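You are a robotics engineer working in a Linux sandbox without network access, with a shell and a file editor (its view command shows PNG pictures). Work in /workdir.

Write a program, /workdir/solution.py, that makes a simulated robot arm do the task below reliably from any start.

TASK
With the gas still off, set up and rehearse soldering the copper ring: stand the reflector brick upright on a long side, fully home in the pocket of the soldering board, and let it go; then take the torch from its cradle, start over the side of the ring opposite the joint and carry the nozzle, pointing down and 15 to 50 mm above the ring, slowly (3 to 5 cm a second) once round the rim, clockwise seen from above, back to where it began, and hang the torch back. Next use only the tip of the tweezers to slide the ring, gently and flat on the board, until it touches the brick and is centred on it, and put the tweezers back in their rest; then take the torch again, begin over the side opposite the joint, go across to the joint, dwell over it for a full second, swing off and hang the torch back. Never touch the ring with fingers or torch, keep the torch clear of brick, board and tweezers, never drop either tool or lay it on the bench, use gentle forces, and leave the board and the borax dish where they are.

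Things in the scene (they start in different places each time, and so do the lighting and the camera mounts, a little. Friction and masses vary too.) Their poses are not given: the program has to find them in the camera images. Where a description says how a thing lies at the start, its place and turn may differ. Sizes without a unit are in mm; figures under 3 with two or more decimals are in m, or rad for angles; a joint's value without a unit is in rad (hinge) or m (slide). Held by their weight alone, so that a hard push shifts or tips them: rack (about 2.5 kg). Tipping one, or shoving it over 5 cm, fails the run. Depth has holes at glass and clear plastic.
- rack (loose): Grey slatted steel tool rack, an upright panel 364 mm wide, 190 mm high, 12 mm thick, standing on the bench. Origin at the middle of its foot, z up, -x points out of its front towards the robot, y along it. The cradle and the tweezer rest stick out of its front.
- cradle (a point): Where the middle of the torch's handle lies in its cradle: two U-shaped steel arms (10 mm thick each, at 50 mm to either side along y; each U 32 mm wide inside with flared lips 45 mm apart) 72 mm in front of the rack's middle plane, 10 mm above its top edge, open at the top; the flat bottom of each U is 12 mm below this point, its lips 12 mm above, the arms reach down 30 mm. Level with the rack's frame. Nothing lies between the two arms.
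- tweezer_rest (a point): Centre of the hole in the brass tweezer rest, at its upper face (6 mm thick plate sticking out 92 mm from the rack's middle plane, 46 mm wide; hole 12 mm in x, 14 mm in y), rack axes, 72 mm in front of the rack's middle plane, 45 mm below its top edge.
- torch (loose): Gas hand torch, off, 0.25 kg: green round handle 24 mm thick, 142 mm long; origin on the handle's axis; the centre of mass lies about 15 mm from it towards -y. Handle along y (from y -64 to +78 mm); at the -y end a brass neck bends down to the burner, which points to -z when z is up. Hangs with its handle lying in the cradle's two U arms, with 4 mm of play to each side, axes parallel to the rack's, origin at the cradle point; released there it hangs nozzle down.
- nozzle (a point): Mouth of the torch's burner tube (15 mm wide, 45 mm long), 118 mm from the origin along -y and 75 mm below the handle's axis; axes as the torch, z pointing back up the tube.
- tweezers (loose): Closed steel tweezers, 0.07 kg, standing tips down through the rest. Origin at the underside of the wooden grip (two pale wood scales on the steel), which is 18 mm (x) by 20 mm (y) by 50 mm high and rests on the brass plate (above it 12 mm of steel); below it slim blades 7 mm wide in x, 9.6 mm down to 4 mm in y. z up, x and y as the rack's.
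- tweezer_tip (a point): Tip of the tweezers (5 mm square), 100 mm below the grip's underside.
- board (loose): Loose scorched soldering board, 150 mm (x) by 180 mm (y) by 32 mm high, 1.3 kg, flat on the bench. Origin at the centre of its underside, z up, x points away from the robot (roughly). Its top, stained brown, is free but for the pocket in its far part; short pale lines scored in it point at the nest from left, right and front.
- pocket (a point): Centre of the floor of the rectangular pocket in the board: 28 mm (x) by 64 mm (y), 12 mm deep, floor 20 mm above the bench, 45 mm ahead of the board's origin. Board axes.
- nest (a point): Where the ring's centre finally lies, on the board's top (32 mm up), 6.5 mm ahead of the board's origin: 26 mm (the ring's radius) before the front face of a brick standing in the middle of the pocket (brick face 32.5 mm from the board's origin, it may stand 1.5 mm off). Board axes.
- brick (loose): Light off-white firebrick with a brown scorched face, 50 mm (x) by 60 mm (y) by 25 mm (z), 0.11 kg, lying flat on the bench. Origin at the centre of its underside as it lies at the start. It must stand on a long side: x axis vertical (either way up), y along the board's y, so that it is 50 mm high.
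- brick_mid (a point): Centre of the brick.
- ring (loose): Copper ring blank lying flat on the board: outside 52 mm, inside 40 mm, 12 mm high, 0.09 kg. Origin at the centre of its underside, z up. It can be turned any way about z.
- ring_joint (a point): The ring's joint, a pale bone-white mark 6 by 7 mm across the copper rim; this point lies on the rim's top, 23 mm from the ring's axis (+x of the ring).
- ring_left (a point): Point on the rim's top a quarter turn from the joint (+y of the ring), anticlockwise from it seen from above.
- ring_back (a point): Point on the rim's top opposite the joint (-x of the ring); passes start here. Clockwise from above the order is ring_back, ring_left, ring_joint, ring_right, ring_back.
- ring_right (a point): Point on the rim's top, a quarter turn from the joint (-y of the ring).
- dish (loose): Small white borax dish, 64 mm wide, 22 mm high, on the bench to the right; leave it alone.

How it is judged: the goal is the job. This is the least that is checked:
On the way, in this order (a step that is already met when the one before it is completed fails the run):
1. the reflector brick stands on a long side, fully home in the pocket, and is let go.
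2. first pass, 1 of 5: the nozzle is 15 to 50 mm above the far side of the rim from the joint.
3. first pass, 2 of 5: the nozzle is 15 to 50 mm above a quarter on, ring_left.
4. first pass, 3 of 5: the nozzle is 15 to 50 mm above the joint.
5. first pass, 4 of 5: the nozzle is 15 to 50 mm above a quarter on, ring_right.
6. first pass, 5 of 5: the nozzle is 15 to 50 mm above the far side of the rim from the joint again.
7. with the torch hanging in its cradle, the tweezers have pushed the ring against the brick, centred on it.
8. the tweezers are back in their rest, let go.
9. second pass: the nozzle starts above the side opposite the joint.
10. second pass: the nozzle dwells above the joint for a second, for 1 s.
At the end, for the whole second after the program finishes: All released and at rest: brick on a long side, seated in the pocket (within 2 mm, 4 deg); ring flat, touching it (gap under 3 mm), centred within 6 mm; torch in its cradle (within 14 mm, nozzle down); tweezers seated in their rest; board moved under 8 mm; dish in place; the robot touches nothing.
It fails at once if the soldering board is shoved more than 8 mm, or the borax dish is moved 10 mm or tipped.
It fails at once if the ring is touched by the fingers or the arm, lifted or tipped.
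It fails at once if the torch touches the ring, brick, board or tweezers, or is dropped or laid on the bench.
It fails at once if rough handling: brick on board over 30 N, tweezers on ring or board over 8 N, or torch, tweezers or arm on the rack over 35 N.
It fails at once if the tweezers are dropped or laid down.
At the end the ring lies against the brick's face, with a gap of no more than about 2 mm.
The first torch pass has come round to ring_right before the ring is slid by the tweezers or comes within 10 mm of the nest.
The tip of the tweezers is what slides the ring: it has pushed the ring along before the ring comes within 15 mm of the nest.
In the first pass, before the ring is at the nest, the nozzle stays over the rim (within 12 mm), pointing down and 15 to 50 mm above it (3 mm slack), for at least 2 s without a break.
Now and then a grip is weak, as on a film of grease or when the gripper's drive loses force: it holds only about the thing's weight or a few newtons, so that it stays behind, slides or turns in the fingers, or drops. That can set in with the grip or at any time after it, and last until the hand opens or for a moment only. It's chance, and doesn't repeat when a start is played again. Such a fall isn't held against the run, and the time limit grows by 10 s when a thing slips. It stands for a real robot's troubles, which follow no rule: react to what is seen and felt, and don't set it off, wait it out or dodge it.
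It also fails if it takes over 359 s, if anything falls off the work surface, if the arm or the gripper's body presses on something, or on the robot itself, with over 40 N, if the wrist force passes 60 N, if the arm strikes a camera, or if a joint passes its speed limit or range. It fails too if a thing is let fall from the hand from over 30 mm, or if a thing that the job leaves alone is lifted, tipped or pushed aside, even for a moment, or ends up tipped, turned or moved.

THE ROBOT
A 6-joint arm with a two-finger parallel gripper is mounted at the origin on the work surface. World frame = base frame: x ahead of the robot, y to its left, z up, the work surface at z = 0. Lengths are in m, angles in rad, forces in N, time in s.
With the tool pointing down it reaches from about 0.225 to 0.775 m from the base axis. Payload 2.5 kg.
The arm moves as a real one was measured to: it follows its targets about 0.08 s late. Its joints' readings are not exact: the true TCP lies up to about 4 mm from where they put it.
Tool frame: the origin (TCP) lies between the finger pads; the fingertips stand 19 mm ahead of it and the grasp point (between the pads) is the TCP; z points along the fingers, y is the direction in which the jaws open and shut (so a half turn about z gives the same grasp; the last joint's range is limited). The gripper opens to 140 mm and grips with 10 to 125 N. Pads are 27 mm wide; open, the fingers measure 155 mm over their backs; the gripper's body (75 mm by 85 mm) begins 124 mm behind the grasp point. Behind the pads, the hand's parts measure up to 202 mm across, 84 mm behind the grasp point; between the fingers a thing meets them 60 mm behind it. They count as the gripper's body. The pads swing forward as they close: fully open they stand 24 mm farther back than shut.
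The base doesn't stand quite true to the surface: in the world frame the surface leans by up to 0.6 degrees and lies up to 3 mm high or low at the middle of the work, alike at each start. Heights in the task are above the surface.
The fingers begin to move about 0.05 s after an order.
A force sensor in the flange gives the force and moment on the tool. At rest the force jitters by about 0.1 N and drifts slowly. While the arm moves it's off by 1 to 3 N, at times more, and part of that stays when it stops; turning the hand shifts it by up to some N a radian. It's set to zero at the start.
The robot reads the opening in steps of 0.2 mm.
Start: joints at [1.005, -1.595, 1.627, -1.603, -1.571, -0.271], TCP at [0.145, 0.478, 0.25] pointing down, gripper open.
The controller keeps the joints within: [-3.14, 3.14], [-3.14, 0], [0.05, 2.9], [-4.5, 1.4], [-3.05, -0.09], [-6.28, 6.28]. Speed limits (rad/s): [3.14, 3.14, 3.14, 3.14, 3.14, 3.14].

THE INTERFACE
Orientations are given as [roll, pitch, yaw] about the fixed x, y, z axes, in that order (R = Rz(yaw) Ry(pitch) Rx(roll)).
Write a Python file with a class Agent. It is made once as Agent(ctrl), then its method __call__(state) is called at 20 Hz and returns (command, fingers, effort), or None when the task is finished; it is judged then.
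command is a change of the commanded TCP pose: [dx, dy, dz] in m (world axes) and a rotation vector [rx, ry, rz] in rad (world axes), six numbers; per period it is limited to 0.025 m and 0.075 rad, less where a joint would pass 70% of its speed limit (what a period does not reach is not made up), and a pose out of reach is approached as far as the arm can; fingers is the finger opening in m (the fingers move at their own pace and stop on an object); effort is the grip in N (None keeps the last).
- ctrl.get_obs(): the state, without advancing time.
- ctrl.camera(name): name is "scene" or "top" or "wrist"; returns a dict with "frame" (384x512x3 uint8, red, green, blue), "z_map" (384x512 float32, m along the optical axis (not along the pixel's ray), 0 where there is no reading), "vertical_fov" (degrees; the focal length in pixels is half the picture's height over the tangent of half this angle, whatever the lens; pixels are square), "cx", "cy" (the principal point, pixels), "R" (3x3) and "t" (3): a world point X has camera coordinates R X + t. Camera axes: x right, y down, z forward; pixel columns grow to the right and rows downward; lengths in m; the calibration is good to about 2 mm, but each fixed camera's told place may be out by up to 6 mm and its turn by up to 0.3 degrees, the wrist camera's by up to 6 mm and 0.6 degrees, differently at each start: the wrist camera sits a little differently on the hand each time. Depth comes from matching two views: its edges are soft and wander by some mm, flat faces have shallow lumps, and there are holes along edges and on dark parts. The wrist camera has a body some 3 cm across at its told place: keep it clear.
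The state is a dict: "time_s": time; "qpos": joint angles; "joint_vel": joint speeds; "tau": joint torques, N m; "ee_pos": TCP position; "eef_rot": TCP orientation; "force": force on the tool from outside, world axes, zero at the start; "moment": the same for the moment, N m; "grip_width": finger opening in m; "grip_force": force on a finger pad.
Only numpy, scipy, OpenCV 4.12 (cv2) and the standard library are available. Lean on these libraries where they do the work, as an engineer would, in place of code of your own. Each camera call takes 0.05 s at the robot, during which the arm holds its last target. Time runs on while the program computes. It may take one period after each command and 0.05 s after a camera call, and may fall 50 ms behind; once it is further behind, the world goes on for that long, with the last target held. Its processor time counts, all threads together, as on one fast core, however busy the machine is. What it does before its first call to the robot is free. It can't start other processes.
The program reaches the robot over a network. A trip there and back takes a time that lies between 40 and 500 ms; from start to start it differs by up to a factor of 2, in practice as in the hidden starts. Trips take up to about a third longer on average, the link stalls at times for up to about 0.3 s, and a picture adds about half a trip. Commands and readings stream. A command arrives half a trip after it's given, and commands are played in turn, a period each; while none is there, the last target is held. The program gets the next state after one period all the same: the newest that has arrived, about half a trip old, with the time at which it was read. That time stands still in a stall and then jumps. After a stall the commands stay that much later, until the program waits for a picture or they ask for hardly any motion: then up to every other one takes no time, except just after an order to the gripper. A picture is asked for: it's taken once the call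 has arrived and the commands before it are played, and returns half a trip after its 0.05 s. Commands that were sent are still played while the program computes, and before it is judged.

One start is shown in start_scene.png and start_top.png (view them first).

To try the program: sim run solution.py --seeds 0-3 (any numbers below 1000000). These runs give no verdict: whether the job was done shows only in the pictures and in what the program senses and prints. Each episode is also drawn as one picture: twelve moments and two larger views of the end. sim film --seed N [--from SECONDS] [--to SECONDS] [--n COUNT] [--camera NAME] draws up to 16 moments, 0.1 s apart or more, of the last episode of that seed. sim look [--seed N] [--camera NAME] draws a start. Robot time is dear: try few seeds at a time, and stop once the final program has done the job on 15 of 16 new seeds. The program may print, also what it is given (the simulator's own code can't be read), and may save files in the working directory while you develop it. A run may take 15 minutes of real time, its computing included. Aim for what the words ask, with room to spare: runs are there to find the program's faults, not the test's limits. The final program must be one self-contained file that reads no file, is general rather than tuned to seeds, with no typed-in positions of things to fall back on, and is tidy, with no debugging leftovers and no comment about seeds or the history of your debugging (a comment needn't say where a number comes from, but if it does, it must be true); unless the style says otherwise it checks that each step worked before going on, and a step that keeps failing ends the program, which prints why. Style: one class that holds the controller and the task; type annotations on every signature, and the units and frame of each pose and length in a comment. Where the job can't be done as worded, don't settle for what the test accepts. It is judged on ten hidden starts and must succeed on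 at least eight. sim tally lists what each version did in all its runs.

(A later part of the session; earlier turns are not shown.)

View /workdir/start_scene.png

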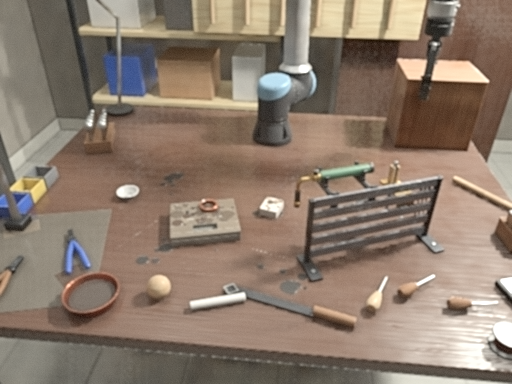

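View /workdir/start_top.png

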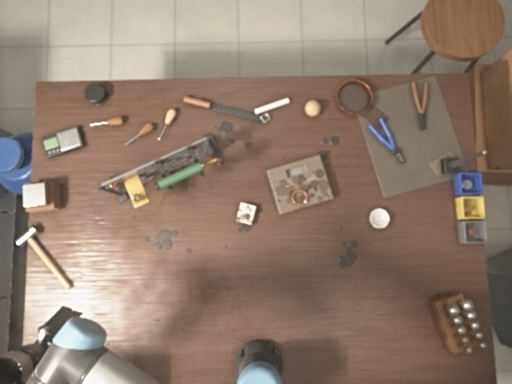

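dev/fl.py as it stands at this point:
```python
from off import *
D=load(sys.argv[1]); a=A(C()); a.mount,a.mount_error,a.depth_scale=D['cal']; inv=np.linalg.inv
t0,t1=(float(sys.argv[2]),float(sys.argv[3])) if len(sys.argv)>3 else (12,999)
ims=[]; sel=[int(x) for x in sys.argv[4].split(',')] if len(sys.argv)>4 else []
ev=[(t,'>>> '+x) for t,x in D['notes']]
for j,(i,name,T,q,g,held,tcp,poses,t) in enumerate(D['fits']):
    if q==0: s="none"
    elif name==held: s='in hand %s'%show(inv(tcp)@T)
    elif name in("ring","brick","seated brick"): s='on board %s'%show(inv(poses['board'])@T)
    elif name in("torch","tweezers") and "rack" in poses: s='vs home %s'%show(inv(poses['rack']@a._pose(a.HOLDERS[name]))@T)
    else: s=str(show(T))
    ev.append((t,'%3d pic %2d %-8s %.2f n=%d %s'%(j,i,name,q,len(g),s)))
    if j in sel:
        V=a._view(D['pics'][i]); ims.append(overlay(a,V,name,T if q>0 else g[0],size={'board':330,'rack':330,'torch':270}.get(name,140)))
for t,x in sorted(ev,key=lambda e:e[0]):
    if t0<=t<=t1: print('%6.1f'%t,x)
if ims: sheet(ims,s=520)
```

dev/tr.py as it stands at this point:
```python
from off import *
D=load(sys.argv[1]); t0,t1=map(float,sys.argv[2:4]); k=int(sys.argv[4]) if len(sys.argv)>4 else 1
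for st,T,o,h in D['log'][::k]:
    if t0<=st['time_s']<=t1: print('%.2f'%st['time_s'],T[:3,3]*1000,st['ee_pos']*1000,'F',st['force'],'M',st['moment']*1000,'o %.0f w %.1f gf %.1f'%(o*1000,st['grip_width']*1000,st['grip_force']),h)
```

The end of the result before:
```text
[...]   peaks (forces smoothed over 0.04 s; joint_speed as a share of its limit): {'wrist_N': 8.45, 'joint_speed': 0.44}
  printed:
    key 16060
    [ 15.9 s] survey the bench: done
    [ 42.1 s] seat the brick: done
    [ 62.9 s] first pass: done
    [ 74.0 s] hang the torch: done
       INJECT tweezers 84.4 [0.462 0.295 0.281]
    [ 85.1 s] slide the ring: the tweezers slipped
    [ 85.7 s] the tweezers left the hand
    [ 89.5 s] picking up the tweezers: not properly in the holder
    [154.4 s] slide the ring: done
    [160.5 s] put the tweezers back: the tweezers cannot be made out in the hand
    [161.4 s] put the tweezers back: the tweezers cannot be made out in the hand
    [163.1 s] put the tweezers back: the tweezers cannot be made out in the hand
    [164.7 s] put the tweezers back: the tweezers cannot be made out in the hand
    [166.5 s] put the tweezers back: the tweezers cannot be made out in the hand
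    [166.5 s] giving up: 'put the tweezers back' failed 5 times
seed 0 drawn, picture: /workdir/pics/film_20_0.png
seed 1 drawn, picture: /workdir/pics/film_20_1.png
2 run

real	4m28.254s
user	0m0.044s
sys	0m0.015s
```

```bash
cd /workdir/dev; python3 fl.py run_c_6174 44 85; python3 tr.py run_c_6174 48 53 3 | sed 's/M \[.*\]//'; python3 tr.py run_c_6174 64.7 69 3 | sed 's/M \[.*\]//'; python3 fl.py run_c_16060 80 170
```

View /workdir/pics/film_20_1.png

```text
  44.6  21 pic 11 rack     0.78 n=1 [617.39 254.44   1.42   0.09   0.44  14.39]
  44.6  22 pic 11 torch    0.77 n=9 vs home [ 0.85  5.72  0.47 -0.24 -0.89 -0.12]
  48.3 >>> first pass: the grip on the torch went weak
  49.1  23 pic 12 torch    0.86 n=1 in hand [-14.33   0.08  -6.98 179.99  -0.22 -90.  ]
  49.5  24 pic 13 torch    0.87 n=1 in hand [-14.43   0.13  -6.9  179.95  -0.38 -90.  ]
  49.5  25 pic 13 rack     0.82 n=1 [616.93 255.06   1.58   0.09   0.44  14.4 ]
  53.6  26 pic 14 rack     0.81 n=1 [617.19 254.38   1.28   0.09   0.44  14.5 ]
  53.6  27 pic 14 torch    0.78 n=9 vs home [-0.14  1.67  0.57 -0.11 -0.21 -0.12]
  57.6  28 pic 15 board    0.95 n=1 [ 510.37 -211.66    1.37   -0.12    0.76   -8.78]
  57.6  29 pic 15 seated brick 0.97 n=1 on board [44.47  0.01 44.86  0.    0.    0.13]
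  57.6  30 pic 15 ring     0.94 n=1 on board [-24.85   1.62  31.58   0.     0.    -0.  ]
  61.5  31 pic 16 rack     0.81 n=1 [617.28 254.45   1.46   0.09   0.44  14.47]
  61.5  32 pic 16 torch    0.75 n=9 vs home [-0.05  1.5   0.42 -0.25  0.1  -0.08]
  65.0 >>> first pass: the grip on the torch went weak
  65.9  33 pic 17 torch    0.87 n=1 in hand [-14.08   0.11  -6.91 179.95  -0.24 -90.  ]
  66.4  34 pic 18 torch    0.88 n=1 in hand [ -14.09    0.08   -6.98 -179.99   -0.38  -90.  ]
  66.4  35 pic 18 rack     0.80 n=1 [616.79 255.14   1.6    0.09   0.44  14.46]
  70.4  36 pic 19 rack     0.77 n=1 [617.35 254.33   1.48   0.09   0.44  14.41]
  70.4  37 pic 19 torch    0.78 n=9 vs home [-0.18  1.68  0.38 -0.25 -0.42 -0.03]
  74.4  38 pic 20 board    0.92 n=1 [ 510.34 -211.66    1.37   -0.17    0.82   -8.78]
  74.4  39 pic 20 seated brick 0.96 n=1 on board [44.5   0.01 44.78 -0.    0.    0.03]
  74.4  40 pic 20 ring     0.93 n=1 on board [-24.89   1.61  31.34  -0.     0.     0.  ]
  78.5  41 pic 21 rack     0.77 n=1 [617.16 254.44   1.48   0.09   0.44  14.48]
  78.5  42 pic 21 torch    0.77 n=9 vs home [-0.01  1.69  0.34 -0.31  0.04 -0.12]
  83.4  43 pic 22 torch    0.86 n=1 in hand [ -13.97    0.06   -7.41 -179.96   -0.45  -90.  ]
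48.08 [567.25 169.71 194.39] [567.28 169.71 194.43] F [  1.4  -15.95   0.22]  o 0 w 23.5 gf 9.6 None
48.25 [567.26 169.71 195.19] [567.29 169.72 194.43] F [  1.18 -15.86   0.45]  o 0 w 23.5 gf 9.4 torch
48.39 [567.26 169.71 195.19] [567.29 169.72 194.43] F [  1.3  -15.79   0.43]  o 0 w 23.5 gf 9.4 torch
48.54 [567.26 169.71 195.19] [567.19 169.7  194.66] F [  0.79 -16.03  -0.84]  o 0 w 23.5 gf 9.2 torch
49.06 [567.26 169.71 195.19] [567.23 169.71 195.11] F [  1.14 -15.88  -0.77]  o 0 w 23.5 gf 9.2 torch
49.57 [567.33 167.45 195.16] [567.23 169.71 195.11] F [  1.18 -15.77  -0.84]  o 0 w 23.5 gf 9.2 torch
49.71 [567.4  165.19 195.12] [567.23 169.71 195.11] F [  1.37 -15.7   -1.19]  o 0 w 23.5 gf 9.2 torch
49.87 [567.4  165.19 195.12] [567.24 168.1  195.11] F [  1.41 -15.36  -0.51]  o 0 w 23.5 gf 9.2 torch
50.01 [567.4  165.19 195.12] [567.41 165.33 195.1 ] F [  1.4  -15.49  -0.23]  o 0 w 23.5 gf 9.2 torch
50.17 [567.4  165.19 195.12] [567.39 165.23 195.1 ] F [  1.47 -15.22  -0.33]  o 0 w 23.5 gf 9.2 torch
50.31 [567.39 165.19 194.78] [567.39 165.23 195.1 ] F [  1.57 -15.56  -0.33]  o 0 w 23.5 gf 9.2 torch
50.47 [567.39 165.19 194.27] [567.39 165.23 195.1 ] F [  1.6  -15.73  -0.  ]  o 0 w 23.5 gf 9.2 torch
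50.61 [567.39 165.19 194.1 ] [567.42 165.22 194.97] F [  1.15 -15.57   1.13]  o 0 w 23.5 gf 9.3 torch
50.73 [567.39 165.19 194.1 ] [567.43 165.2  194.56] F [  1.12 -15.84   1.14]  o 0 w 23.5 gf 9.4 torch
50.91 [567.39 165.19 194.1 ] [567.42 165.19 194.2 ] F [  1.33 -15.98   1.08]  o 44 w 23.5 gf 9.4 None
51.07 [567.39 165.19 194.1 ] [567.43 165.2  194.19] F [  1.13 -15.79   0.96]  o 44 w 23.5 gf 9.4 None
51.21 [567.39 165.19 194.1 ] [567.4  165.2  194.15] F [  1.38 -16.04   0.16]  o 44 w 29.4 gf 0.0 None
51.35 [567.39 165.19 194.1 ] [567.39 165.19 194.1 ] F [  1.5  -15.77  -0.21]  o 44 w 43.9 gf 0.0 None
51.51 [567.39 165.19 194.9 ] [567.38 165.2  194.09] F [  1.5  -15.65   0.04]  o 44 w 43.9 gf 0.0 None
51.65 [567.41 165.17 205.  ] [567.38 165.2  194.1 ] F [  1.51 -15.65   0.07]  o 44 w 43.9 gf 0.0 None
51.80 [567.43 165.13 221.6 ] [567.32 165.19 194.33] F [  1.56 -15.88  -0.41]  o 44 w 43.9 gf 0.0 None
51.95 [567.46 165.09 238.19] [567.27 165.16 201.17] F [  0.54 -16.17  -1.72]  o 44 w 43.9 gf 0.0 None
52.12 [567.48 165.07 248.29] [567.41 165.14 218.26] F [  0.41 -15.87  -1.1 ]  o 44 w 43.9 gf 0.0 None
52.26 [566.98 167.14 251.53] [567.52 165.11 234.36] F [  1.22 -15.84  -0.66]  o 80 w 43.9 gf 0.0 None
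52.42 [565.02 175.34 261.17] [567.61 165.09 246.9 ] F [  0.58 -16.56   0.9 ]  o 80 w 43.9 gf 0.0 None
52.55 [562.83 184.5  271.94] [567.23 166.03 250.2 ] F [  1.73 -16.74  -0.69]  o 80 w 60.0 gf 0.0 None
52.72 [561.79 188.84 277.05] [565.4  173.58 259.09] F [  1.2  -15.15  -1.05]  o 80 w 80.0 gf 0.0 None
52.85 [561.79 188.84 277.05] [563.49 181.89 268.9 ] F [  2.18 -15.53   0.19]  o 80 w 80.0 gf 0.0 None
64.84 [567.45 165.33 194.38] [567.53 165.34 194.54] F [  0.97 -15.86   1.89]  o 0 w 22.1 gf 44.0 None
64.99 [567.45 165.33 195.19] [567.47 165.34 194.43] F [  0.72 -16.13  -0.02]  o 0 w 23.5 gf 9.8 torch
65.12 [567.45 165.33 195.19] [567.47 165.33 194.4 ] F [  1.26 -16.14   0.29]  o 0 w 23.7 gf 6.4 torch
65.29 [567.45 165.33 195.19] [567.42 165.33 195.04] F [  1.23 -16.06  -0.47]  o 0 w 23.7 gf 6.3 torch
66.00 [567.45 165.33 195.19] [567.44 165.34 195.13] F [  1.46 -16.18  -0.56]  o 0 w 23.7 gf 6.3 torch
66.51 [567.2  165.54 195.13] [567.44 165.34 195.14] F [  1.42 -16.19  -0.44]  o 0 w 23.7 gf 6.3 torch
66.64 [567.2  165.54 195.13] [567.44 165.35 195.14] F [  1.47 -16.08  -0.29]  o 0 w 23.7 gf 6.3 torch
66.80 [567.2  165.54 195.13] [567.27 165.46 195.13] F [  1.54 -16.02  -0.45]  o 0 w 23.7 gf 6.3 torch
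66.97 [567.2  165.54 195.13] [567.26 165.49 195.14] F [  2.08 -15.94  -0.41]  o 0 w 23.7 gf 6.3 torch
67.10 [567.2  165.53 194.77] [567.26 165.49 195.14] F [  1.97 -16.2   -0.26]  o 0 w 23.7 gf 6.3 torch
67.27 [567.2  165.53 194.23] [567.26 165.49 195.14] F [  1.84 -16.27  -0.4 ]  o 0 w 23.7 gf 6.3 torch
67.42 [567.2  165.53 194.05] [567.26 165.52 194.93] F [  1.59 -15.99   0.61]  o 0 w 23.7 gf 6.4 torch
67.56 [567.2  165.53 194.05] [567.25 165.55 194.44] F [  1.19 -15.83   0.95]  o 0 w 23.7 gf 6.5 torch
67.71 [567.2  165.53 194.05] [567.24 165.54 194.13] F [  1.36 -15.78   0.44]  o 44 w 23.7 gf 6.5 None
67.86 [567.2  165.53 194.05] [567.24 165.55 194.12] F [  1.32 -15.58   0.58]  o 44 w 23.7 gf 6.5 None
68.01 [567.2  165.53 194.05] [567.21 165.54 194.1 ] F [  1.25 -15.96  -0.16]  o 44 w 29.7 gf 0.0 None
68.16 [567.2  165.53 194.05] [567.19 165.54 194.05] F [  1.41 -15.74  -0.04]  o 44 w 43.9 gf 0.0 None
68.29 [567.2  165.53 194.86] [567.2  165.54 194.05] F [  1.32 -15.79  -0.16]  o 44 w 43.9 gf 0.0 None
68.46 [567.21 165.52 204.96] [567.19 165.54 194.05] F [  0.99 -15.96  -0.06]  o 44 w 43.9 gf 0.0 None
68.60 [567.23 165.51 221.55] [567.12 165.53 194.28] F [  1.28 -15.96  -0.56]  o 44 w 43.9 gf 0.0 None
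68.74 [567.26 165.49 238.15] [567.06 165.52 200.46] F [  2.32 -14.86  -0.81]  o 44 w 43.9 gf 0.0 None
68.92 [567.27 165.48 248.25] [567.21 165.51 218.22] F [  0.94 -15.86  -0.41]  o 44 w 43.9 gf 0.0 None
  82.4  31 pic 18 tweezers 0.78 n=1 in hand [ -0.97   0.49  30.5  179.55   0.   -90.  ]
  84.4 >>> INJECT
  85.1 >>> slide the ring: the tweezers slipped
  85.7 >>> the tweezers left the hand
  89.5 >>> picking up the tweezers: not properly in the holder
  89.5  32 pic 19 tweezers 0.79 n=12 vs home [-150.14 -279.87 -137.69  -85.58    2.12  165.32]
  93.6  33 pic 20 tweezers 0.77 n=1 vs home [-149.73 -276.91 -137.28  -86.17    0.69  165.15]
 102.6  34 pic 21 tweezers 0.80 n=1 in hand [ -9.82   0.06  33.4  135.49   0.    90.  ]
 102.6  35 pic 21 rack     0.61 n=1 [624.03 341.1    1.62   0.16   0.47  24.74]
 114.6  36 pic 22 rack     0.82 n=1 [623.97 340.91   3.07   0.16   0.47  24.81]
 119.8  37 pic 23 board    0.92 n=1 [ 509.83 -151.34    1.69   -0.17    0.81   -7.21]
 119.8  38 pic 23 seated brick 0.97 n=1 on board [44.57  0.31 44.59  0.    0.    0.78]
 119.8  39 pic 23 ring     0.85 n=1 on board [-40.26  -3.66  31.31   0.     0.     0.  ]
 125.0  40 pic 24 rack     0.79 n=1 [623.99 340.86   3.05   0.16   0.47  24.78]
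 131.0  41 pic 25 tweezers 0.51 n=1 in hand [ -2.79  -0.53  30.56 179.06   0.   -90.  ]
 131.0  42 pic 25 tweezers 0.51 n=44 in hand [ -2.79  -0.53  30.56 179.06   0.   -90.  ]
 136.6  43 pic 26 tweezers 0.50 n=1 in hand [ -2.9   -0.1   30.12 179.39   0.   -90.  ]
 136.6  44 pic 26 tweezers 0.50 n=44 in hand [ -2.9   -0.1   30.12 179.39   0.   -90.  ]
 136.6  45 pic 26 board    0.88 n=1 [ 509.3  -151.86    1.86   -0.17    0.82   -7.07]
 136.6  46 pic 26 seated brick 0.93 n=1 on board [44.47  0.03 44.67  0.    0.    0.47]
 136.6  47 pic 26 ring     0.89 n=1 on board [-40.1   -3.5   31.04  -0.     0.    -0.  ]
 146.6  48 pic 27 tweezers 0.61 n=1 in hand [  -3.64    1.22   30.28 -179.36    0.    -90.  ]
 146.6  49 pic 27 tweezers 0.61 n=44 in hand [  -3.64    1.22   30.28 -179.36    0.    -90.  ]
 146.6  50 pic 27 board    0.92 n=1 [ 509.61 -151.63    2.15   -0.31    0.9    -7.21]
 146.6  51 pic 27 seated brick 0.93 n=1 on board [44.46 -0.09 44.73  0.    0.    0.64]
 146.6  52 pic 27 ring     0.94 n=1 on board [ 0.54 -0.45 31.18  0.    0.    0.  ]
 153.2  53 pic 28 tweezers 0.56 n=1 in hand [ -3.26   1.59  30.46 179.95   0.   -90.  ]
 153.2  54 pic 28 tweezers 0.56 n=44 in hand [ -3.26   1.59  30.46 179.95   0.   -90.  ]
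 153.2  55 pic 28 board    0.91 n=1 [ 509.81 -151.67    2.15   -0.33    0.68   -7.2 ]
 153.2  56 pic 28 seated brick 0.97 n=1 on board [46.39  0.18 44.91  0.    0.   -0.5 ]
 153.2  57 pic 28 ring     0.98 n=1 on board [ 8.04 -2.16 31.45  0.    0.    0.  ]
 154.4 >>> slide the ring: done
 160.5 >>> put the tweezers back: the tweezers cannot be made out in the hand
 160.5  58 pic 29 tweezers 0.55 n=1 in hand [  -3.8     2.     29.82 -179.29    0.    -90.  ]
 160.5  59 pic 29 tweezers 0.37 n=44 in hand [ -1.24   0.06  31.61 176.81   0.   -90.  ]
 161.4 >>> put the tweezers back: the tweezers cannot be made out in the hand
 161.4  60 pic 30 tweezers 0.41 n=1 in hand [ -3.12  -0.13  30.46 179.89   0.   -90.  ]
 161.4  61 pic 30 tweezers 0.41 n=44 in hand [ -3.12  -0.13  30.46 179.89   0.   -90.  ]
 162.2  62 pic 31 tweezers 0.57 n=1 in hand [  -3.63    1.67   30.22 -179.41    0.    -90.  ]
 162.2  63 pic 31 tweezers 0.57 n=44 in hand [  -3.63    1.67   30.22 -179.41    0.    -90.  ]
 163.1 >>> put the tweezers back: the tweezers cannot be made out in the hand
 163.1  64 pic 32 tweezers 0.46 n=1 in hand [  -3.6     2.78   30.14 -179.61    0.    -90.  ]
 163.1  65 pic 32 tweezers 0.35 n=44 in hand [ -0.93   0.08  30.87 176.94   0.   -90.  ]
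 163.9  66 pic 33 tweezers 0.58 n=1 in hand [  -3.47    2.28   29.22 -179.77    0.    -90.  ]
 163.9  67 pic 33 tweezers 0.53 n=44 in hand [  -3.71   -0.03   30.74 -178.5     0.    -90.  ]
 164.7 >>> put the tweezers back: the tweezers cannot be made out in the hand
 164.7  68 pic 34 tweezers 0.43 n=1 in hand [ -3.11  -0.21  30.43 179.67   0.   -90.  ]
 164.7  69 pic 34 tweezers 0.43 n=44 in hand [ -2.93  -0.19  30.35 179.3    0.   -90.  ]
 165.6  70 pic 35 tweezers 0.56 n=1 in hand [  -4.04   -0.76   30.26 -178.91    0.    -90.  ]
 165.6  71 pic 35 tweezers 0.50 n=44 in hand [ -2.84  -0.18  30.63 179.1    0.   -90.  ]
 166.5 >>> put the tweezers back: the tweezers cannot be made out in the hand
 166.5 >>> giving up: 'put the tweezers back' failed 5 times
 166.5  72 pic 36 tweezers 0.45 n=1 in hand [ -2.93  -0.16  30.65 179.35   0.   -90.  ]
 166.5  73 pic 36 tweezers 0.45 n=44 in hand [ -2.93  -0.16  30.65 179.35   0.   -90.  ]
```

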